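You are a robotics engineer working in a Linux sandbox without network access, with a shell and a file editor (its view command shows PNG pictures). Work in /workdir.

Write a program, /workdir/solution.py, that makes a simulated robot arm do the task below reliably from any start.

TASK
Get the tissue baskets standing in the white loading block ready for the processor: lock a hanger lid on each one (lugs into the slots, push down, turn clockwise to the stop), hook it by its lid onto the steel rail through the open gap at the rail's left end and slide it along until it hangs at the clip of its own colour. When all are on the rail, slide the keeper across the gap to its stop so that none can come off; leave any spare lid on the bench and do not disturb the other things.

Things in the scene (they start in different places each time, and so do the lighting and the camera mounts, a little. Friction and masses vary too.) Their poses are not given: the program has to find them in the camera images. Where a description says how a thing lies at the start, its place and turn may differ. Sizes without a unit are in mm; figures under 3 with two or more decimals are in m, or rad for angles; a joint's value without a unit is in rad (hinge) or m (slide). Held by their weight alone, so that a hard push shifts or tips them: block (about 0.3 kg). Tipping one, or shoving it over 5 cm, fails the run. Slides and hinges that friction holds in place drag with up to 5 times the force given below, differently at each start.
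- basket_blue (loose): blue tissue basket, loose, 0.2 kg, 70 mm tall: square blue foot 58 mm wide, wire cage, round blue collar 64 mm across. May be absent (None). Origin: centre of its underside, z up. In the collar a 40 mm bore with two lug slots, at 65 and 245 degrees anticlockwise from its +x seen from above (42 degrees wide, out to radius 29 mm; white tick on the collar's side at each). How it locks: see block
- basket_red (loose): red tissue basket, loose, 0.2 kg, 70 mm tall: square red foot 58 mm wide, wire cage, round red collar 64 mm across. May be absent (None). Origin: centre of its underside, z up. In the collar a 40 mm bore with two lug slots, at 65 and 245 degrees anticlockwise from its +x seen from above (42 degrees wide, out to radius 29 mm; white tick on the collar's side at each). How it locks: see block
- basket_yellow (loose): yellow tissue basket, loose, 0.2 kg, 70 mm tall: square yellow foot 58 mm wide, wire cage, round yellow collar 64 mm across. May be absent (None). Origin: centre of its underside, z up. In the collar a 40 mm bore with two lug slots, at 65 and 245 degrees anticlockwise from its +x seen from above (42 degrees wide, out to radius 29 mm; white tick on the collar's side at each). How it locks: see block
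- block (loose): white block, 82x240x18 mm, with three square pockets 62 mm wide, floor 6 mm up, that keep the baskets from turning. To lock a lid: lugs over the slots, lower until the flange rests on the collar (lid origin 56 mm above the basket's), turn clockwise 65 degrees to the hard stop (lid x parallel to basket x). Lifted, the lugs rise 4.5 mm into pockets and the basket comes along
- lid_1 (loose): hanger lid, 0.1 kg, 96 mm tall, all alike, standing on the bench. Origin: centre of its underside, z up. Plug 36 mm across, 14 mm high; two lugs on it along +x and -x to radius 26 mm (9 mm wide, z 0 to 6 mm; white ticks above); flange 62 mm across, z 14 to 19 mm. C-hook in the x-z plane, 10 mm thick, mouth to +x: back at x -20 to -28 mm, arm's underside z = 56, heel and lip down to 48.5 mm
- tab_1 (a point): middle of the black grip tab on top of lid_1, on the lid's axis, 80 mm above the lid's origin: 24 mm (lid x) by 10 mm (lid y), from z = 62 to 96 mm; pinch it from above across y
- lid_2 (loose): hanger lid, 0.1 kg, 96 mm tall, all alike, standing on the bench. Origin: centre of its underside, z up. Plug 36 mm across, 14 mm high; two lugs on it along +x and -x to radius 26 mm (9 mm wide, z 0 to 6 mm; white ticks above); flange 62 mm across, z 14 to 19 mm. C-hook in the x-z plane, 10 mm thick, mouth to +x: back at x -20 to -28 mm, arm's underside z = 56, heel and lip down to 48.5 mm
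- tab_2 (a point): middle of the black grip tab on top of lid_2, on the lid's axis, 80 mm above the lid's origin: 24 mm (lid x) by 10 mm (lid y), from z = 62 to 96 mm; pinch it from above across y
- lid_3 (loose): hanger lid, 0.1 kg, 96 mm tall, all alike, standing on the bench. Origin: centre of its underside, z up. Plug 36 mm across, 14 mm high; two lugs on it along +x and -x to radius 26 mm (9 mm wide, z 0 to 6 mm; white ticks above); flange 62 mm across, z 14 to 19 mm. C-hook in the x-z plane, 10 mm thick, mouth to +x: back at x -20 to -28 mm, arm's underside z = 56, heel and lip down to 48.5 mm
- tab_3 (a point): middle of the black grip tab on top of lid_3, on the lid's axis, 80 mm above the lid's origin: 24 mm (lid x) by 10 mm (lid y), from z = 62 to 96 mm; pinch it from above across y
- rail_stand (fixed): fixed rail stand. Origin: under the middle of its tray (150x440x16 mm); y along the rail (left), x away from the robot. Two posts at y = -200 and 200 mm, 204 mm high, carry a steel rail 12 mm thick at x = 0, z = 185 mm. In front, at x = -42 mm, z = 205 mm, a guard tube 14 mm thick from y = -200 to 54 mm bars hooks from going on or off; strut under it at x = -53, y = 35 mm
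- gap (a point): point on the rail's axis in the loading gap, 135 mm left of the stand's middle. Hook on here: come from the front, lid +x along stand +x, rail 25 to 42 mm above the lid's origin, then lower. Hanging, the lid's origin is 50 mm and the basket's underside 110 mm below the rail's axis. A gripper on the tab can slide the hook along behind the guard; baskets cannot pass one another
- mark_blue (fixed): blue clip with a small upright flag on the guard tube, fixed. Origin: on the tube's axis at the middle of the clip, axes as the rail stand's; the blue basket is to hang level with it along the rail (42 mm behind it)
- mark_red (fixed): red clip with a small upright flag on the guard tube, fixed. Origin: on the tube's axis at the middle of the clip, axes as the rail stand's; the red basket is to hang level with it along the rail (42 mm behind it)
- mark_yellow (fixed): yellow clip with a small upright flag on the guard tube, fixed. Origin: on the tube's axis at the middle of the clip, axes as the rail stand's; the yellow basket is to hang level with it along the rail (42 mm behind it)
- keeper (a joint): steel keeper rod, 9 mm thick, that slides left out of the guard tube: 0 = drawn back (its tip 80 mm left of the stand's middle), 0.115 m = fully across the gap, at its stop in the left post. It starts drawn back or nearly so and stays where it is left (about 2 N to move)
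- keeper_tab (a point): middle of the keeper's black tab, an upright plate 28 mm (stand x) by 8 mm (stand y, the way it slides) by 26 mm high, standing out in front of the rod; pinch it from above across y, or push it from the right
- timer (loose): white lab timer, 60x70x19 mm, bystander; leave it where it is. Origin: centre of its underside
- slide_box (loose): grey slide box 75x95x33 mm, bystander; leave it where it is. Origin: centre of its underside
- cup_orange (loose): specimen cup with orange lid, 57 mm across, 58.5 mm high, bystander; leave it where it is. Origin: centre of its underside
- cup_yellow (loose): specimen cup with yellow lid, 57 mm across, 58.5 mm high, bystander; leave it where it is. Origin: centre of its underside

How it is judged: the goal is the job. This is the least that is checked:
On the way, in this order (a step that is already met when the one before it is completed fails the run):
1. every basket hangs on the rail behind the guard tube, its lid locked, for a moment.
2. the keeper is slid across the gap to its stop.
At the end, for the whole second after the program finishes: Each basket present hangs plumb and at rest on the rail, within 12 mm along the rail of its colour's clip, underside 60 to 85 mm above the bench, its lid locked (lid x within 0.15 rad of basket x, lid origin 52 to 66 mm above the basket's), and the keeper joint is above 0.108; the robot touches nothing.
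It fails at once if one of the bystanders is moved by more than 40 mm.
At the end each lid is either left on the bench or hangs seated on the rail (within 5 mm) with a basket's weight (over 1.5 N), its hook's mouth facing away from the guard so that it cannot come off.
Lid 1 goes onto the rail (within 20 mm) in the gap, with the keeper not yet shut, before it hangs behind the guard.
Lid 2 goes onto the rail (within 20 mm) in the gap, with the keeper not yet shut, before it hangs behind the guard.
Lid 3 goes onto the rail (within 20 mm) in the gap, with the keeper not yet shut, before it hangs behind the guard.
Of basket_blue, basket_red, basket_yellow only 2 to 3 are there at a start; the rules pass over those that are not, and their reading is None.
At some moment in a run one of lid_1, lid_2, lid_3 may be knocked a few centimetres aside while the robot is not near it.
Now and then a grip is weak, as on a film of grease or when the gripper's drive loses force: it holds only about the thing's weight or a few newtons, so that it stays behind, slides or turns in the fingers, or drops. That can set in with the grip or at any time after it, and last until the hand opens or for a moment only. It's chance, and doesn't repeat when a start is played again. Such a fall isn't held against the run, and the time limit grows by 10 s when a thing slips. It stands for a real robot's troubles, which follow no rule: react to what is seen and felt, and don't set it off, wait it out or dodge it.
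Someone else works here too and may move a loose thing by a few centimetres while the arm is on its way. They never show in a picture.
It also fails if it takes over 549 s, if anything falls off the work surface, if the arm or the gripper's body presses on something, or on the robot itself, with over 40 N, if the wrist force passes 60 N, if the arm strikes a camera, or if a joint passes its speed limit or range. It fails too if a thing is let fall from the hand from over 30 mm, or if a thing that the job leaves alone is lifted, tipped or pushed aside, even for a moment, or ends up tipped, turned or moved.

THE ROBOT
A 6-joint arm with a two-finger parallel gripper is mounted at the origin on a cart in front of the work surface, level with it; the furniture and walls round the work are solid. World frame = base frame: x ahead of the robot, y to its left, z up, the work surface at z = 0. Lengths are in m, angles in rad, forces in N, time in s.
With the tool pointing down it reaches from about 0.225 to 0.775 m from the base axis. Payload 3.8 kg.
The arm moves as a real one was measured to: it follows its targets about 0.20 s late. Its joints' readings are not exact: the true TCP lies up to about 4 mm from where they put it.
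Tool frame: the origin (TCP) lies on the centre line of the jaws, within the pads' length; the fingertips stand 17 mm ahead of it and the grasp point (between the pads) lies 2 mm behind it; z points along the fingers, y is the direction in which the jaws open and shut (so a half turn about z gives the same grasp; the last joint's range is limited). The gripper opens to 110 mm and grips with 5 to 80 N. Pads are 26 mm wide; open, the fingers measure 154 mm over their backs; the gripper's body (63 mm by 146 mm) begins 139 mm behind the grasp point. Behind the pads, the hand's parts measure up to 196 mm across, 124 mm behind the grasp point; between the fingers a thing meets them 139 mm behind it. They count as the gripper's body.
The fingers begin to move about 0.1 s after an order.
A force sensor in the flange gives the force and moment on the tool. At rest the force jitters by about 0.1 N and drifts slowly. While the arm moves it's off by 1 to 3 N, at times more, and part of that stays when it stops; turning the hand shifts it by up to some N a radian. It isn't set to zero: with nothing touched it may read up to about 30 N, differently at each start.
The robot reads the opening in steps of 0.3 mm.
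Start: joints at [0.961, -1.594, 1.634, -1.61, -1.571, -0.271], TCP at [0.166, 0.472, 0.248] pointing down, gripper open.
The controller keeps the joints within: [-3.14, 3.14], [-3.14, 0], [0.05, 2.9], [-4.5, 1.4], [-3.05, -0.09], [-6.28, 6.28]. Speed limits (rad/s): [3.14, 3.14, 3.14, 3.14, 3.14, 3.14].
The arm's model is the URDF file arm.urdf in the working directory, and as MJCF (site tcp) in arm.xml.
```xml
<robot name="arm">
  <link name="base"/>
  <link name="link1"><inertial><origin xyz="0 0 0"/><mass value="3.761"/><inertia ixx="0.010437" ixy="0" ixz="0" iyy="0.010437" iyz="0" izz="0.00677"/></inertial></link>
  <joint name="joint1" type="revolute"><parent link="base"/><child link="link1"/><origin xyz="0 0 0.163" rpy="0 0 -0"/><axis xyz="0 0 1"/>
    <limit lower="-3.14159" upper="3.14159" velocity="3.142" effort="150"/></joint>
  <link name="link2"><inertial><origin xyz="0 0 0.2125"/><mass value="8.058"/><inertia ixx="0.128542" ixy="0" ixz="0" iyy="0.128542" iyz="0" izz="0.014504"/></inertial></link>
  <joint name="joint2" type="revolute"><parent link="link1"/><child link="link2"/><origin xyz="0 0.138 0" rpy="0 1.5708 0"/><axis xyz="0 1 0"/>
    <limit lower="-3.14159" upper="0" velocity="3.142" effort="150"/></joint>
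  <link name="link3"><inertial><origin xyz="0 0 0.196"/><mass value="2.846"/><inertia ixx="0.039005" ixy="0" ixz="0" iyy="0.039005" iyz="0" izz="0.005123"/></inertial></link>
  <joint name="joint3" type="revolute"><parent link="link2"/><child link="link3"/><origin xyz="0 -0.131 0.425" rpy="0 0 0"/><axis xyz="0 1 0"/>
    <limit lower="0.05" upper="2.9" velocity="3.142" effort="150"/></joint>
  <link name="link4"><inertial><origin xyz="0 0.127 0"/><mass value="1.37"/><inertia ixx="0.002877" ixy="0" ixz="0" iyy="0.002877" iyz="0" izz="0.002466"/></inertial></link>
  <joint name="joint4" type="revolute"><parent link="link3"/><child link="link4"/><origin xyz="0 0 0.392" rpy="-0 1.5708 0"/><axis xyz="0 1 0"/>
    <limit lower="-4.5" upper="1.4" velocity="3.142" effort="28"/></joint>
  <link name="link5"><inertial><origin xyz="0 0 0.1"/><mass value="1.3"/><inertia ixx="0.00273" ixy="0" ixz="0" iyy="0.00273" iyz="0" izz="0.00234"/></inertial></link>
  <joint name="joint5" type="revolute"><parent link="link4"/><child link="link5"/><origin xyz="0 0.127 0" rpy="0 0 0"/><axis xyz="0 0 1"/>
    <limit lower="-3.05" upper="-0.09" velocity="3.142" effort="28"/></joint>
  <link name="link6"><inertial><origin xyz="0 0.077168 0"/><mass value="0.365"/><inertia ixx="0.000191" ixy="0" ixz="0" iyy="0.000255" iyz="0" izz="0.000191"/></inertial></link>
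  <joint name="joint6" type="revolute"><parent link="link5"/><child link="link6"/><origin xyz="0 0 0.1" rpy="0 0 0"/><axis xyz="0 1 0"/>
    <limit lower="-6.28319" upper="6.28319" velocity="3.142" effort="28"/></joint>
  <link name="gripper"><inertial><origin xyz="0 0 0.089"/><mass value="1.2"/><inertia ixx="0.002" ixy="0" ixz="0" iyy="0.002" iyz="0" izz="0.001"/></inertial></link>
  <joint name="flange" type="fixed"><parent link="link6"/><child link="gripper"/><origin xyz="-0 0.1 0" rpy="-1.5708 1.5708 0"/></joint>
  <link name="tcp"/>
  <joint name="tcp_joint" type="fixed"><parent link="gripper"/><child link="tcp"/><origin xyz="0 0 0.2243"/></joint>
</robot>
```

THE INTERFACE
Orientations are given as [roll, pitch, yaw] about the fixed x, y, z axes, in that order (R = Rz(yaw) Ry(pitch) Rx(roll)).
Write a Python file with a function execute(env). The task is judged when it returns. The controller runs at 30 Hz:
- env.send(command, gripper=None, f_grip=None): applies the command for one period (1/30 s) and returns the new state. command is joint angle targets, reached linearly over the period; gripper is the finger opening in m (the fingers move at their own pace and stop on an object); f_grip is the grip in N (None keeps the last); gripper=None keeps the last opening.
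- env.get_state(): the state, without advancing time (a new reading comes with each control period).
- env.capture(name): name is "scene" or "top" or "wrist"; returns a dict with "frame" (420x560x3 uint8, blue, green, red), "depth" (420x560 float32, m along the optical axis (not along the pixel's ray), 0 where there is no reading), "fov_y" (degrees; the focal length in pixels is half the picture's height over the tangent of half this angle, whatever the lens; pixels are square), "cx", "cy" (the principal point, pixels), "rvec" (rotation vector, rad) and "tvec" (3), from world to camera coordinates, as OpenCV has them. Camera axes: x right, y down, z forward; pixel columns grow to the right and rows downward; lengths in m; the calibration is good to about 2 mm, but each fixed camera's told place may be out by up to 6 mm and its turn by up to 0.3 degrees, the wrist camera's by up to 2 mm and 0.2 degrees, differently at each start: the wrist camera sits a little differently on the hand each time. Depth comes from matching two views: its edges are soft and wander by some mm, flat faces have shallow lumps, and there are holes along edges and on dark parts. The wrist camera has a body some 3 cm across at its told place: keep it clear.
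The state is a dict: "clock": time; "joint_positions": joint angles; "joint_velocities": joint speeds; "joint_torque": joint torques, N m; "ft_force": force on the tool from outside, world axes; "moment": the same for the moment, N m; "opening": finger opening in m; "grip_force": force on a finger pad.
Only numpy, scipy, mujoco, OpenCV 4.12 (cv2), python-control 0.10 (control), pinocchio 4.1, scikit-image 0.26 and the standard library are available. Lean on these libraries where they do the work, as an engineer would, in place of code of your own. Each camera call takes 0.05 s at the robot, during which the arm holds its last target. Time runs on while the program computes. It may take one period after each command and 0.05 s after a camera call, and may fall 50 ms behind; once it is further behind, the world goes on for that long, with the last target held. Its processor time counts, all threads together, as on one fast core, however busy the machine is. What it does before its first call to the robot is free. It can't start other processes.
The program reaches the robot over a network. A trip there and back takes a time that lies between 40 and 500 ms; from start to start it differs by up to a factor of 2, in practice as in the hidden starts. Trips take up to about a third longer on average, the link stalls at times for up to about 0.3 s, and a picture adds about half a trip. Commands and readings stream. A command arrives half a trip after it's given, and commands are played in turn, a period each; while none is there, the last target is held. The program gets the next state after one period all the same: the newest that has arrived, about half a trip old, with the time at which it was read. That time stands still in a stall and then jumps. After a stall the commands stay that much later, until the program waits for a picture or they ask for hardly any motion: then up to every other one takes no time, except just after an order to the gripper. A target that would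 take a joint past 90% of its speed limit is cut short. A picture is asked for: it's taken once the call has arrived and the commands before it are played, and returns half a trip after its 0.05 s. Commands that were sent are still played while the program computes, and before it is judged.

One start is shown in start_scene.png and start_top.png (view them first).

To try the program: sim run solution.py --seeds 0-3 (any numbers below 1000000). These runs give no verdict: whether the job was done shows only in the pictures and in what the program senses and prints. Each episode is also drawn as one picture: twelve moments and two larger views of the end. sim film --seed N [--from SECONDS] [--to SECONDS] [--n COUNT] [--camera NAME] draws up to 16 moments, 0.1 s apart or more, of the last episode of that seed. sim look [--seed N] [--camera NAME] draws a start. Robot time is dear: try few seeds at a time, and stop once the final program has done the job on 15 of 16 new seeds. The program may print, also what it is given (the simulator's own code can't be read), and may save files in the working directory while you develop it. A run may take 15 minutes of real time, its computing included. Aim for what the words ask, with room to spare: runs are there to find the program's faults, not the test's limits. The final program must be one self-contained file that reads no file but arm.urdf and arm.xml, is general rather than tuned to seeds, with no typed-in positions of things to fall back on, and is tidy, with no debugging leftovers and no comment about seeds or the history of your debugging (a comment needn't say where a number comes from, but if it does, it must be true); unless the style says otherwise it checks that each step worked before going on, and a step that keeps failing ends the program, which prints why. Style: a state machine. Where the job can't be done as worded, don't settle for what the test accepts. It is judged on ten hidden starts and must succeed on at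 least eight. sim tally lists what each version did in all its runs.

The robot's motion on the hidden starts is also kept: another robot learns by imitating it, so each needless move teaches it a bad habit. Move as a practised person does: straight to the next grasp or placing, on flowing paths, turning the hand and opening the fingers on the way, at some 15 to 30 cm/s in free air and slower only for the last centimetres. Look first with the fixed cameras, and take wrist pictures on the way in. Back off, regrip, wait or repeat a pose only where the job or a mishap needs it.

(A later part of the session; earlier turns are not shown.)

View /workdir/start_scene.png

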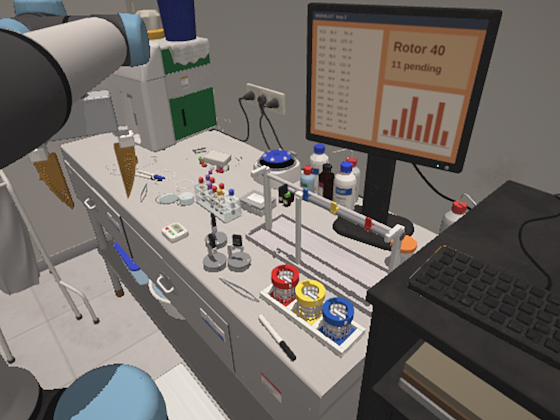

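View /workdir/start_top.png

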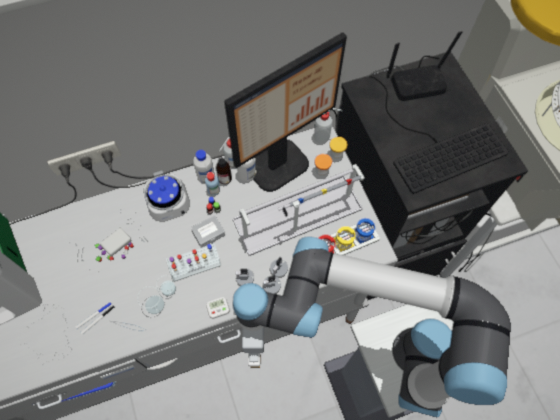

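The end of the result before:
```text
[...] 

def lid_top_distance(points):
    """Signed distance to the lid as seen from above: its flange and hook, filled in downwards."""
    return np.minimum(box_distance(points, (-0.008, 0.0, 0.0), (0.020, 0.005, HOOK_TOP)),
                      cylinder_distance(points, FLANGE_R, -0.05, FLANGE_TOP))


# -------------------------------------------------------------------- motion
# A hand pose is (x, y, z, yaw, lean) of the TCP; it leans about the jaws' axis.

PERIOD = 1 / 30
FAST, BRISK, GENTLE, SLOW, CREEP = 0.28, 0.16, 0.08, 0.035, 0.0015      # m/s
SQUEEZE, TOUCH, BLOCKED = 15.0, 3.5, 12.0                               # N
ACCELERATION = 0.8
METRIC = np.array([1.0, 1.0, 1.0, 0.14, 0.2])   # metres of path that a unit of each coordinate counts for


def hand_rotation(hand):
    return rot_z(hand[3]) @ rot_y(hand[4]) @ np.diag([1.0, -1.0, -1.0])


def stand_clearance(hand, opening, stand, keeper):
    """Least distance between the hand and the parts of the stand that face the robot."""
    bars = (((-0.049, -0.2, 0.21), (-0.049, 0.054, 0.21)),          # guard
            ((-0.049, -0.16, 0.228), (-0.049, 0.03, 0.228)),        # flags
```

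```bash
cd /workdir && sed -n 560,900p solution.py
```

```bash
cd /workdir && sed -n 900,1260p solution.py
```

View /workdir/pics/film_52_12.png

```text
            ((-0.049, -0.16, 0.228), (-0.049, 0.03, 0.228)),        # flags
            ((-0.046, 0.054, 0.208), (-0.046, keeper + 0.016, 0.208)),      # keeper and its tab
            ((-0.070, keeper, 0.194), (-0.070, keeper, KEEPER_TOP)),
            ((-0.070, keeper, KEEPER_TOP), (-0.042, keeper, KEEPER_TOP)),
            ((-0.059, 0.035, 0.0), (-0.059, 0.035, 0.212)),         # strut
            ((-0.051, 0.2, 0.21), (0.0, 0.2, 0.21)),                # heads of the posts
            ((-0.051, -0.2, 0.21), (0.0, -0.2, 0.21)),
            ((-0.004, -0.2, 0.188), (-0.004, 0.2, 0.188)))          # rail
    points = to_world(stand, np.vstack([np.linspace(a, b, 25) for a, b in bars]))
    points = (points - hand[:3]) @ hand_rotation(hand)
    jaw = opening / 2
    # Fingers, their carriages and the body, as (from, to) above the TCP and half sizes in x and y.
    boxes = ((-0.017, 0.01, 0.013, jaw + 0.013), (0.01, 0.04, 0.013, jaw + 0.027),
             (0.04, 0.103, 0.014, jaw + 0.04), (0.103, 0.13, 0.02, jaw + 0.043),
             (0.141, 0.225, 0.032, 0.073))
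    return min(box_distance(points, (0, 0, -(low + high) / 2), (x, y, (high - low) / 2)).min()
               for low, high, x, y in boxes) - 0.004


def trajectory(start, legs):
    """One hand pose per period through legs of (pose, speed, corner radius), from rest to rest."""
    knots = [start * METRIC] + [leg[0] * METRIC for leg in legs]
    path, limits = [knots[0]], [0.0]

    def add(points, speed):
        path.extend(points)
        limits.extend(np.broadcast_to(speed, len(points)))

    def line(end, speed):
        add(np.linspace(path[-1], end, int(np.linalg.norm(end - path[-1]) / 0.001) + 3)[1:], speed)

    for i, (_, speed, radius) in enumerate(legs, 1):
        if i == len(legs):
            line(knots[i], speed)
            break
        back, ahead = path[-1] - knots[i], knots[i + 1] - knots[i]
        lengths = np.linalg.norm(back) + 1e-9, np.linalg.norm(ahead) + 1e-9
        enter = knots[i] + back * min(radius / lengths[0], 1.0)
        leave = knots[i] + ahead * min(radius / lengths[1], 0.5)
        line(enter, speed)
        t = np.linspace(0, 1, 30)[1:, None]
        add((1 - t) ** 2 * enter + 2 * t * (1 - t) * knots[i] + t ** 2 * leave,
            speed + (legs[i][1] - speed) * t[:, 0])
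    path, limits = np.array(path), np.array(limits)
    keep = np.r_[True, np.linalg.norm(np.diff(path, axis=0), axis=1) > 1e-7]
    path, limits = path[keep], limits[keep]
    if len(path) < 3:
        return np.array([legs[-1][0]])
    steps = np.diff(path, axis=0)
    ds = np.linalg.norm(steps, axis=1)
    curvature = np.linalg.norm(np.diff(steps / ds[:, None], axis=0), axis=1) / ((ds[1:] + ds[:-1]) / 2)
    limits[1:-1] = np.minimum(limits[1:-1], np.sqrt(1.5 * ACCELERATION / (curvature + 1e-6)))
    limits[-1] = 0.0
    # The fastest speeds that can be reached from, and brought down to, every limit.
    gain = 2 * ACCELERATION * np.r_[0, np.cumsum(ds)]
    rising = np.minimum.accumulate(limits ** 2 - gain) + gain
    falling = np.minimum.accumulate((limits ** 2 + gain)[::-1])[::-1] - gain
    speeds = np.sqrt(np.maximum(np.minimum(rising, falling), 0))
    times = np.r_[0, np.cumsum(2 * ds / (speeds[1:] + speeds[:-1] + 1e-6))]
    ticks = np.arange(-1, int(times[-1] / PERIOD) + 4) * PERIOD
    poses = np.column_stack([np.interp(ticks, times, column) for column in path.T])
    return ndimage.uniform_filter1d(poses, 5, axis=0, mode="nearest") / METRIC


class Arm:
    """Cartesian motion, the gripper and the senses."""

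    def __init__(self, env):
        self.env = env
        self.model = mujoco.MjModel.from_xml_path("arm.xml")
        self.data = mujoco.MjData(self.model)
        self.state = env.get_state()
        self.joints = np.array(self.state["joint_positions"], float)
        self.hand = self.hand_at(self.joints)
        self.opening, self.mount = None, None

    def forward(self, joints):
        self.data.qpos[:] = joints
        mujoco.mj_kinematics(self.model, self.data)
        return self.data.site_xpos[0].copy(), self.data.site_xmat[0].reshape(3, 3).copy()

    def hand_at(self, joints):
        position, rot = self.forward(joints)
        nominal = joints[0] - joints[5] - np.pi
        yaw = nominal + wrap(np.arctan2(rot[0, 1], -rot[1, 1]) - nominal)
        return np.r_[position, yaw, np.arctan2(-rot[2, 0], -rot[2, 2])]

    def solve(self, hand):
        """Joint angles for a hand pose near the present target."""
        joints, goal, jacobian = self.joints.copy(), hand_rotation(hand), np.zeros((6, 6))
        for _ in range(6):
            position, rot = self.forward(joints)
            error = np.r_[hand[:3] - position, cv2.Rodrigues(goal @ rot.T)[0][:, 0]]
            if np.abs(error).max() < 1e-5:
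                break
            mujoco.mj_comPos(self.model, self.data)
            mujoco.mj_jacSite(self.model, self.data, jacobian[:3], jacobian[3:], 0)
            joints += np.linalg.solve(jacobian, error)
        return joints

    def step(self, hand=None):
        if hand is not None:
            self.hand, self.joints = hand, self.solve(hand)
        self.state = self.env.send(self.joints, self.opening, SQUEEZE)

    def move(self, *legs, stop=None):
        """Follow the legs; False if `stop` became true on the way."""
        poses = trajectory(self.hand, legs)
        for i, hand in enumerate(poses):
            stride = np.linalg.norm((hand - self.hand) * METRIC)
            self.step(hand)
            if stop and stop():
                if stride > 0.1 * PERIOD:       # too fast to stop dead: brake along the path
                    for at in i + np.cumsum(np.linspace(1, 0, 8)[1:-1]):
                        self.step(np.array([np.interp(at, np.arange(len(poses)), c) for c in poses.T]))
                return False
        return True

    def hold(self, duration):
        for _ in range(round(duration / PERIOD)):
            self.step()

    def wait(self, done, timeout=2.0):
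        for _ in range(round(timeout / PERIOD)):
            if done():
                return True
            self.step()
        return done()

    def measured(self):
        return self.hand_at(self.state["joint_positions"])

    def settled(self):
        near = np.linalg.norm((self.measured() - self.hand) * METRIC) < 0.0025
        return near and np.abs(self.state["joint_velocities"]).max() < 0.02

    def holding(self):
        return 0.005 < self.state["opening"] < 0.014

    def empty(self):
        return self.state["opening"] < 0.005

    @property
    def force(self):
        return np.asarray(self.state["ft_force"])

    def pinch(self):
        """Close the fingers; True once they report a grip on a tab."""
        self.hold(0.1)
        self.opening = 0.0
        self.wait(lambda: self.empty() or (self.holding() and self.state["grip_force"] > TOUCH))
        return self.holding()

    def release(self, opening):
        """Open the fingers and give them time to part."""
        self.opening = opening
        self.hold(0.3)

    def press(self, legs, direction, reach, drag=0.0):
        """Follow legs that end at a surface, then creep on by up to `reach` until it is felt.

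        False if the way was blocked (by more than its usual `drag`) or nothing was felt."""
        goal, free = legs[-1][0], [self.force]

        def push():
            return (np.median(free[-15:], axis=0) - self.force) @ direction

        def blocked():
            if (goal - self.measured())[:3] @ direction < 0.003:
                return False
            free.append(self.force)
            return push() > BLOCKED + drag

        if self.move(*legs, stop=blocked):
            self.wait(lambda: blocked() or self.settled() or push() > 2 * BLOCKED)
        if (goal - self.measured())[:3] @ direction > 0.003:
            self.move((self.measured() - np.r_[0.002 * direction, 0, 0], BRISK, 0))
            return False
        if push() < TOUCH:
            self.move((goal + np.r_[reach * direction, 0, 0], CREEP, 0), stop=lambda: push() > TOUCH)
            if not self.wait(lambda: push() > TOUCH, 0.7):
                return False
        if push() > 1.3 * BLOCKED:
            self.move((self.measured() + np.r_[0.0003 * direction, 0, 0], SLOW, 0))
        return True

    def look(self, camera):
        view = View(self.env.capture(camera))
        self.state = self.env.get_state()
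        return view

    def learn_mount(self, view):
        """Note where the wrist camera sits, from a picture taken at rest."""
        position, rot = self.forward(self.state["joint_positions"])
        self.mount = (view.eye - position) @ rot, view.rot @ rot

    def hand_in(self, view):
        """The hand's pose at the moment of a wrist picture."""
        rot = view.rot.T @ self.mount[1]
        yaw = self.hand[3] + wrap(np.arctan2(rot[0, 1], -rot[1, 1]) - self.hand[3])
        return np.r_[view.eye - rot @ self.mount[0], yaw, np.arctan2(-rot[2, 0], -rot[2, 2])]


# ----------------------------------------------------------------------- job

DOWN = np.array([0.0, 0.0, -1.0])
PINCH_Z = 0.084                     # TCP above the lid's origin
WIDE, NARROW = 0.040, 0.028         # openings for looking between the fingers, and for going over a tab
HOVER_Z = 0.17                      # TCP above a lid's origin for its close picture
OVER_STAND_Z = 0.262                # TCP height at which the fingertips clear the whole stand
STAND_FRONT = -0.115                # stand x beyond which the hand has to keep that height
LID_CARRY_Z, BASKET_CARRY_Z = 0.108, 0.171      # lid's origin, so that the load clears standing lids
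READY_X = -0.06                     # stand x of the lid for the picture in front of the gap
MOUTH_Z = RAIL_Z - 0.032            # lid's origin when the rail passes into the hook's mouth
IN_BLOCK_Z = COLLAR_TOP - SEAT_DEPTH
POCKET_PLAY = 0.075                 # how far a basket turns in its pocket
MOST_YAW = 3.0                      # keeps the last joint inside its range
TRIES = 4


class Abort(Exception):
    """The job cannot go on."""


class Job:
    """The state machine."""

    def __init__(self, env):
        self.arm = Arm(env)
        self.stand = None
        self.clips = {}                 # colour -> place along the stand
        self.keeper = KEEPER_OPEN_Y     # place of its tab along the stand
        self.surveyed = None            # the stand and clips as the scene camera sees them
        self.hung = set()               # colours
        self.waiting = {}               # colour -> rough place of a basket that is not yet hung
        self.lids = []                  # rough poses of the lids on the bench
        self.colour = None              # the basket in work
        self.collar = None              # exact pose of its collar in the block
        self.lid = None                 # the lid in work
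        self.after_grasp = None         # the state that follows the grasp of that lid
        self.grip = None                # TCP in the held lid's frame, and the hand's lean
        self.rest_z = HANG_Z            # height of the lid's origin at which the rail was felt
        self.failures = collections.Counter()

    def run(self):
        state = self.survey
        while state is not None:
            state = state()

    def retry(self, state, reason):
        """Go to `state` after a failed step, unless that failure keeps coming back."""
        print(f"{self.arm.state['clock']:.1f} s: {reason}")
        self.failures[self.colour, reason] += 1
        if self.failures[self.colour, reason] >= TRIES:
            raise Abort(f"{reason} ({TRIES} times)")
        return state

    # ---- poses and paths

    def holding_at(self, lid):
        """The hand pose that puts the held lid upright at a pose."""
        return np.r_[to_world(lid, self.grip[:3]), lid[3], self.grip[3]]

    def held_by(self, hand):
        """The held lid's pose for a hand pose."""
        return offset(hand[:4], *-self.grip[:3])

    def on_stand(self, x, y, z):
        return self.holding_at(offset(self.stand, x, y, z))

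    def at_gap(self):
        x, y, _ = to_local(self.stand, self.arm.hand[:3])
        return x > READY_X - 0.02 and abs(y - GAP_Y) < 0.02

    def off_the_gap(self):
        """The corner by which a load goes round the keeper's tab between the block and the gap."""
        return self.on_stand(-0.135, GAP_Y - 0.012, BASKET_CARRY_Z)

    def travel(self, goal):
        """Legs that take the empty hand to a pose above the things on the bench, over the stand."""
        here, legs = self.arm.hand, []
        start_x, goal_x = to_local(self.stand, np.array([here[:3], goal[:3]]))[:, 0] - STAND_FRONT
        over = self.stand[2] + OVER_STAND_Z
        clear = over if start_x > 0 else min(goal[2], here[2] + 0.06)
        if here[2] < clear - 0.01:
            legs.append((np.r_[here[:2], clear, here[3:]], BRISK, 0.02))
        if start_x * goal_x < 0:
            edge = here + (goal - here) * start_x / (start_x - goal_x)
            legs.append((np.r_[edge[:2], max(edge[2], over), edge[3:]], FAST, 0.04))
        return legs + [(goal, FAST, 0)]

    def above(self, lid, height, lean=0.0):
        return np.r_[lid[:2], lid[2] + height, lid[3], lean]

    def room(self, hand, opening):
        return stand_clearance(hand, opening, self.stand, self.keeper)

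    # ---- looking

    def note_lids(self, view):
        """Bring the list of lids on the bench up to date with a picture."""
        seen = [lid for lid in find_lids(view, self.stand)
                if all(apart(lid, basket) > 0.055 for basket in self.waiting.values())]

        def gone(lid):
            face = to_world(lid, arc(0.015, np.arange(0, 6.28, 0.4))[0] + [0, 0, FLANGE_TOP])
            return np.mean(view.sample(view.height, face) < 0.007) > 0.5

        self.lids = seen + [lid for lid in self.lids
                            if all(apart(lid, new) > 0.05 for new in seen) and not gone(lid)]
        return seen

    def check_grip(self, view):
        """Measure how the lid sits in the fingers. Returns its pose and tilt, or None if it is gone."""
        hand = self.arm.hand_in(view)
        held = measure_held_lid(view, self.held_by(hand)) if self.arm.holding() else None
        if held is not None:
            lid, tilt = held
            lean = hand[4] - tilt if tilt else self.grip[3]
            self.grip = np.r_[to_local(lid, hand[:3]) @ rot_y(tilt), lean]
        return held

    def measure_stand(self, view):
        """Refine the stand, the clips and the keeper from a wrist picture."""
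        guess = np.r_[self.stand[:2], view.bench + 0.0005, self.stand[3]]
        stand, support = fit_stand(view, guess, 0.015, np.array([0.006, 0.006, 0.001, 0.02]), 0.0012)
        if support < 0.65:
            return False
        self.stand = stand
        places = {colour: clip_place(view, stand, colour) for colour in COLOURS}
        shifts = [y - self.clips[colour] for colour, y in places.items() if y is not None]
        if shifts:
            self.clips = {colour: y + np.mean(shifts) if places[colour] is None else places[colour]
                          for colour, y in self.clips.items()}
        self.keeper = keeper_place(view, stand) or self.keeper
        return True

    # ---- states

    def survey(self):
        """Find the stand, its clips, the baskets and the lids from where the arm starts."""
```

```text
        """Find the stand, its clips, the baskets and the lids from where the arm starts."""
        view = self.arm.look("scene")
        found = find_stand(view)
        if found is None:
            return self.retry(self.survey, "the rail stand is not found")
        self.surveyed = found
        self.stand, self.clips = found[0].copy(), dict(found[1])
        in_front = to_world(self.stand, [-0.2, -0.05, 0.0])
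        spots = {colour: find_basket(view, colour, in_front, 0.2) for colour in COLOURS}
        self.waiting = {colour: spot for colour, spot in spots.items() if spot is not None}
        self.note_lids(view)
        if len(self.waiting) < 2:
            return self.retry(self.survey, "fewer than two baskets are found")
        view = self.arm.look("wrist")
        self.arm.learn_mount(view)
        self.stand[2] = view.bench
        self.note_lids(view)
        return self.choose

    def choose(self):
        """Take the basket whose clip is farthest along the rail, and the handiest lid."""
        if not self.waiting:
            self.colour = None
            shut = self.keeper > KEEPER_OPEN_Y + KEEPER_TRAVEL - 0.005
            return self.inspect if shut else self.approach_keeper
        self.colour = min(self.waiting, key=self.clips.get)
        if not self.lids:
            return self.retry(self.search, "no standing lid is in sight")
        basket = np.r_[self.waiting[self.colour], self.stand[3] + SLOT_ANGLE, 0.0]
        lids = [np.r_[lid[:3], MOST_YAW - (MOST_YAW - lid[3]) % (2 * np.pi)] for lid in self.lids]

        def effort(lid):
            hand = self.above(lid, PINCH_Z)
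            way = sum(np.linalg.norm((hand - end) * METRIC) for end in (self.arm.hand, basket))
            return way + (self.room(hand, NARROW) < 0.015)

        self.lid, self.after_grasp = min(lids, key=effort), self.carry_lid
        return self.approach_lid

    def approach_lid(self):
        """Go above the lid and measure it."""
        hover = self.above(self.lid, HOVER_Z)
        if self.room(hover, WIDE) < 0.015:
            hover[2] = max(hover[2], self.stand[2] + OVER_STAND_Z)
        self.arm.opening = WIDE
        self.arm.move(*self.travel(hover))
        view = self.arm.look("wrist")
        level = self.lid[2] - view.bench
        seen = self.note_lids(view) if level < 0.03 else find_lids(view, self.stand, level)
        near = [lid for lid in seen if apart(lid, self.lid) < 0.06]
        if not near:
            self.lids = [lid for lid in self.lids if apart(lid, self.lid) > 0.02]
            return self.retry(self.assess, "the lid is no longer where it was")
        rough = min(near, key=lambda lid: apart(lid, self.lid))
        exact = measure_lid(view, rough)
        self.lid = (rough if exact is None else exact).copy()
        self.lid[3] = hover[3] + wrap(self.lid[3] - hover[3])
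        if self.lid[3] > self.arm.joints[0] + np.pi - 0.1:
            self.lid[3] -= 2 * np.pi
        if exact is None:
            return self.retry(self.approach_lid, "the lid cannot be measured")
        return self.grasp_lid

    def grasp_lid(self):
        """Go down over the tab, leaning away from the stand if that is close, and pinch it."""
        arm, lid = self.arm, self.lid

        def cramped(lean):
            room = min(self.room(self.above(lid, PINCH_Z + up, lean), NARROW) for up in (0, 0.02, 0.04))
            return -min(room, 0.006)

        lean = min((0.0, 0.15, -0.15, 0.3, -0.3), key=cramped)
        self.grip = np.array([0.0, 0.0, PINCH_Z, lean])
        arm.opening, rest = NARROW, arm.force
        entry = self.above(lid, max(PINCH_Z + 0.045, arm.hand[2] - lid[2] - 0.04), lean)
        if not arm.move((entry, BRISK, 0.015), (self.above(lid, PINCH_Z + 0.015, lean), BRISK, 0.01),
                        (self.holding_at(lid), GENTLE, 0),
                        stop=lambda: np.linalg.norm(arm.force - rest) > 1.5 * BLOCKED):
            return self.retry(self.let_go, "the fingers met something on the way to the tab")
        if not arm.pinch():
            return self.retry(self.let_go, "the fingers missed the tab")
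        self.lids = [other for other in self.lids if apart(other, lid) > 0.04]
        return self.after_grasp

    def carry_lid(self):
        """Lift the lid and bring it short of the basket, so that the camera sees both."""
        arm = self.arm
        spot = self.waiting[self.colour]
        short = offset(np.r_[spot[:2], self.stand[2] + LID_CARRY_Z, self.stand[3] + SLOT_ANGLE], x=0.066)
        short[:3] -= rot_z(self.stand[3])[:, 0] * max(to_local(self.stand, short[:3])[0] + 0.11, 0.0)
        goal = self.holding_at(short)
        legs = [(goal, FAST, 0)]
        if arm.hand[2] < goal[2] - 0.005:
            legs.insert(0, (np.r_[arm.hand[:2], goal[2], arm.hand[3:]], FAST, 0.035))
        elif self.at_gap():
            legs.insert(0, (self.off_the_gap(), FAST, 0.05))
        if not arm.move(*legs, stop=arm.empty):
            return self.retry(self.let_go, "the lid slipped out of the fingers")
        view = arm.look("wrist")
        held = self.check_grip(view)
        if held is None:
            return self.retry(self.set_down, "the lid has slipped")
        self.collar = measure_basket(view, self.colour, spot, self.stand[3])
        if self.collar is None:
            moved = find_basket(arm.look("scene"), self.colour, spot, 0.1)
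            self.waiting[self.colour] = spot if moved is None else moved
            return self.retry(self.carry_lid, "the basket is not in plain view")
        self.waiting[self.colour] = self.collar[:3]
        if abs(held[1]) > 0.08:
            return self.retry(self.carry_lid, "the lid has turned in the fingers")
        return self.insert_lid

    def insert_lid(self):
        """Lugs into the slots and down until the flange bears on the collar."""
        def at(height):
            return self.holding_at(offset(self.collar, z=height, yaw=SLOT_ANGLE))

        legs = [(at(0.028), BRISK, 0.016), (at(0.003), GENTLE, 0.004), (at(-SEAT_DEPTH - 0.0005), SLOW, 0)]
        if self.arm.press(legs, DOWN, 0.002):
            return self.lock_lid
        if self.arm.holding() and self.arm.hand[2] > at(-0.005)[2]:
            return self.retry(self.carry_lid, "the lid does not go into the collar")
        return self.retry(self.let_go, "the lid does not seat on the collar")

    def reseat_lid(self):
        """Push down a lid that was regrasped in its basket."""
        if not self.arm.press([(self.arm.hand + np.r_[0.0005 * DOWN, 0, 0], SLOW, 0)], DOWN, 0.006):
            return self.retry(self.let_go, "the lid does not seat on the collar")
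        return self.lock_lid

    def lock_lid(self):
        """Turn clockwise to the stop, which is felt once the basket's play in its pocket is taken up.

        The picture in front of the gap then shows whether lid and basket are in line."""
        arm, running = self.arm, []
        lid = self.held_by(arm.hand)
        turn = (lid[3] - self.collar[3] + POCKET_PLAY + 0.5) % np.pi - 0.5

        def turned(angle):
            return self.holding_at(offset(lid, yaw=-angle))

        def reading():
            return lid[3] - arm.measured()[3], arm.state["moment"][2]

        def note_torque():
            if max(turn - 0.7, 0.1) < reading()[0] < turn - 0.12:
                running.append(reading())

        def at_stop():
            """The sensor's zero shifts as the hand turns, so the torque is judged against its trend."""
            angle, torque = reading()
            return torque - np.polyval(np.polyfit(*np.transpose(running), 1), angle) > 0.03

        legs = [(turned(angle), BRISK, 0.01) for angle in np.arange(0.25, turn - 0.1, 0.25)]
        arm.move(*legs, (turned(turn + 0.035), GENTLE, 0), stop=note_torque)
        arm.wait(lambda: note_torque() or reading()[0] > turn + 0.025)
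        if len({angle for angle, _ in running}) > 5 and not arm.wait(at_stop, 0.2):
            arm.move((turned(turn + 0.09), SLOW / 2, 0), stop=at_stop)
        self.lid = offset(self.collar, z=-SEAT_DEPTH)
        if abs(self.grip[3]) > 0.05 or self.grip[2] > PINCH_Z + 0.014:
            return self.retry(self.let_go, "the tab needs a better grip for the rail")
        return self.carry_basket

    def carry_basket(self):
        """Lift the basket out, bring it in front of the gap, and look at it and the rail."""
        arm = self.arm
        ready = self.on_stand(READY_X, GAP_Y, BASKET_CARRY_Z)
        legs = [(ready, FAST, 0)]
        if to_local(self.stand, arm.hand[:3])[1] < GAP_Y - 0.03:
            legs.insert(0, (self.off_the_gap(), FAST, 0.05))
        if arm.hand[2] < ready[2] - 0.005:
            eased = arm.hand + [0, 0, 0.006, 0.03, 0]
            legs[:0] = [(eased, GENTLE, 0.003), (np.r_[eased[:2], ready[2], eased[3:]], FAST, 0.028)]
        if not arm.move(*legs, stop=arm.empty):
            return self.retry(self.let_go, "the basket slipped out of the fingers")
        view = arm.look("wrist")
        self.note_lids(view)
        held = self.check_grip(view)
        if held is None or not -0.2 < self.grip[3] < 0.05:
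            return self.retry(self.set_down, "the basket has slipped")
        turn = foot_turn(view, self.colour, held[0])
        if turn is None:
            return self.retry(self.carry_lid, "the basket did not come with the lid")
        if not self.measure_stand(view):
            return self.retry(self.carry_basket, "the rail cannot be measured")
        if abs(turn) > 0.1:
            self.lid = offset(self.collar, z=-SEAT_DEPTH, yaw=-turn)
            return self.retry(self.set_down, "the lid is not turned to its stop")
        return self.hook_on

    def hook_on(self):
        """Bring the hook's mouth over the rail in the gap and lower it until the rail is felt."""
        legs = [(self.on_stand(-0.036, GAP_Y, MOUTH_Z), BRISK, 0.012),
                (self.on_stand(0.0, GAP_Y, MOUTH_Z), GENTLE, 0.004),
                (self.on_stand(0.0, GAP_Y, HANG_Z), SLOW, 0)]
        if not self.arm.press(legs, DOWN, 0.003):
            return self.retry(self.back_out, "the hook does not find the rail")
        self.rest_z = self.arm.measured()[2] - self.grip[2] - self.stand[2]
        return self.slide

    def slide(self):
        """Slide the hook along to its clip, eased just off the rail, and set it down."""
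        arm, before = self.arm, self.arm.force
        start, end = to_local(self.stand, self.held_by(arm.hand)[:3])[1], self.clips[self.colour]
        ramp = np.clip(end - start, -0.03, 0.03) / 3

        def snagged():
            return arm.empty() or np.linalg.norm((arm.force - before)[:2]) > 1.5 * BLOCKED

        if not arm.move((self.on_stand(0.0, start + ramp / 3, self.rest_z + 0.0025), SLOW, 0.002),
                        (self.on_stand(0.0, end - ramp, self.rest_z + 0.0025), BRISK, 0.004),
                        (self.on_stand(0.0, end, self.rest_z + 0.0005), GENTLE, 0), stop=snagged):
            return self.retry(self.let_go, "the slide along the rail was interrupted")
        return self.leave_hanging

    def leave_hanging(self):
        """Open the fingers and see that the basket hangs level with its clip."""
        self.arm.hold(0.1)
        self.arm.release(NARROW)
        view = self.arm.look("wrist")
        clip = self.clips[self.colour] = clip_place(view, self.stand, self.colour) or self.clips[self.colour]
        place = hanging_place(view, self.stand, self.colour)
        if place is None or abs(place - clip) > 0.006:
            return self.retry(self.let_go, "the basket does not hang at its clip")
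        self.waiting.pop(self.colour, None)
        self.hung.add(self.colour)
        return self.choose

    def approach_keeper(self):
        """Go above the keeper's tab and measure it."""
        self.grip *= [0, 1, 0, 0]       # what is left is the camera's sideways error
        self.arm.opening = NARROW
        self.arm.move(*self.travel(self.on_stand(KEEPER_X - 0.008, self.keeper, OVER_STAND_Z)))
        view = self.arm.look("wrist")
        if not self.measure_stand(view) or keeper_place(view, self.stand) is None:
            return self.retry(self.approach_keeper, "the keeper's tab is not found")
        return self.shut_keeper

    def shut_keeper(self):
        """Pinch the tab and slide the keeper until its stop is felt."""
        arm = self.arm

        def at(y, z=KEEPER_TOP + 0.006):
            return self.on_stand(KEEPER_X - 0.008, y, z)

        arm.opening = 0.02
        arm.move((at(self.keeper, OVER_STAND_Z - 0.012), GENTLE, 0.008), (at(self.keeper), GENTLE, 0))
        shut = KEEPER_OPEN_Y + KEEPER_TRAVEL
        felt = False
        if arm.pinch():
            legs = [(at(max(shut - 0.012, self.keeper)), BRISK, 0.004), (at(shut), SLOW, 0)]
            felt = arm.press(legs, rot_z(self.stand[3])[:, 1], 0.005, drag=15.0)
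        arm.release(0.018)
        arm.move((np.r_[arm.hand[:2], self.stand[2] + OVER_STAND_Z, arm.hand[3:]], BRISK, 0))
        self.keeper = keeper_place(arm.look("wrist"), self.stand) or self.keeper
        if self.keeper < shut - (0.005 if felt else 0.002):
            return self.retry(self.approach_keeper, "the keeper is not at its stop")
        return self.inspect

    def inspect(self):
        """Stand clear until every basket is seen at rest, and see that each is still at its clip."""
        arm, (stand, clips) = self.arm, self.surveyed
        if arm.hand[2] < self.stand[2] + OVER_STAND_Z - 0.005:
            arm.move(*self.travel(np.r_[offset(self.stand, READY_X, GAP_Y, OVER_STAND_Z), 0.0]))
        views, still = [arm.look("scene")], 0
        while still < 2:
            if len(views) > 60:
                raise Abort("a basket keeps swinging")
            arm.hold(0.15 * (len(views) % 2))       # uneven, so as not to keep time with a swing
            views.append(arm.look("scene"))
            moved = any(has_moved(*views[-2:], stand, clips[colour]) for colour in self.hung)
            still = 0 if moved else still + 1
        for colour in sorted(self.hung, key=clips.get):
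            place = collar_place(views[-1], stand, colour, clips[colour])
            error = 0.0 if place is None else place - clips[colour]
            if place is None or abs(error) > 0.008:
                self.colour = colour
                self.lid = offset(self.stand, y=self.clips[colour] + error, z=HANG_Z)
                return self.retry(self.approach_hanging, "a basket has left its clip")
        print("Done: every basket hangs at its clip and the keeper is shut.")
        return None

    # ---- recovery

    def back_out(self):
        """Unhook and go back in front of the gap, unless the basket has come to hang after all."""
        view = self.arm.look("wrist")
        if self.arm.empty() or hanging_place(view, self.stand, self.colour) is not None:
            return self.let_go
        self.check_grip(view)
        self.grip[3] = self.arm.hand[4]
        self.arm.move((self.on_stand(0.0, GAP_Y, MOUTH_Z), GENTLE, 0.004),
                      (self.on_stand(-0.036, GAP_Y, MOUTH_Z), GENTLE, 0.012),
                      (self.on_stand(READY_X, GAP_Y, BASKET_CARRY_Z), BRISK, 0))
        return self.carry_basket

    def set_down(self):
        """Stand a badly held load where it last stood, so that it can be taken afresh."""
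        if not self.arm.empty():
            place = self.holding_at(self.lid)
            legs = [(np.r_[place[:2], self.arm.hand[2], place[3:]], FAST, 0.02),
                    (place + [0, 0, 0.025, 0, 0], BRISK, 0.005), (place, SLOW, 0)]
            if self.at_gap():
                legs.insert(0, (self.off_the_gap(), FAST, 0.05))
            self.arm.press(legs, DOWN, 0.002)
        return self.let_go

    def let_go(self):
        """Open the hand and rise clear of whatever it held."""
        arm = self.arm
        if not arm.empty():
            arm.release(NARROW)
            arm.move((arm.hand + [0, 0, HOVER_Z - PINCH_Z, 0, 0], BRISK, 0))
        arm.opening = WIDE
        return self.assess

    def assess(self):
        """Find out where the basket in work and its lid are now, and take up the job from there."""
        arm = self.arm
        for camera in ("wrist", "scene"):
            view = arm.look(camera)
            self.note_lids(view)
            place = hanging_place(view, self.stand, self.colour) if camera == "wrist" else None
            if place is not None:
                self.lid, self.after_grasp = offset(self.stand, y=place, z=HANG_Z), self.slide
                self.rest_z = HANG_Z
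                overhead = apart(self.lid, arm.hand) < 0.02 and arm.hand[2] > OVER_STAND_Z - 0.01
                return self.grasp_lid if overhead else self.approach_hanging
            for lid in find_lids(view, self.stand, IN_BLOCK_Z + 0.004):
                lid[3] = self.stand[3] + wrap(lid[3] - self.stand[3])
                in_block = self.collar is not None and apart(lid, self.collar) < 0.012
                self.lid, self.after_grasp = lid, self.reseat_lid if in_block else self.carry_basket
                return self.approach_lid
        spot = self.waiting.get(self.colour)
        if spot is None or find_basket(view, self.colour, spot, 0.06) is None:
            return self.retry(self.search, "the basket is not found upright")
        return self.choose

    def approach_hanging(self):
        """Go above a basket that hangs off its clip, to take it by its tab again."""
        self.arm.opening = WIDE
        self.arm.move(*self.travel(self.above(self.lid, OVER_STAND_Z - HANG_Z)))
        return self.assess

    def search(self):
        """Look down on the bench in front of the stand from higher up."""
        self.arm.opening = WIDE
        self.arm.move(*self.travel(np.r_[offset(self.stand, -0.1, 0.1, 0.3), 0.0]))
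        return self.assess


def execute(env):
    try:
        Job(env).run()
    except Abort as reason:
        print(f"Stopped: {reason}")
```

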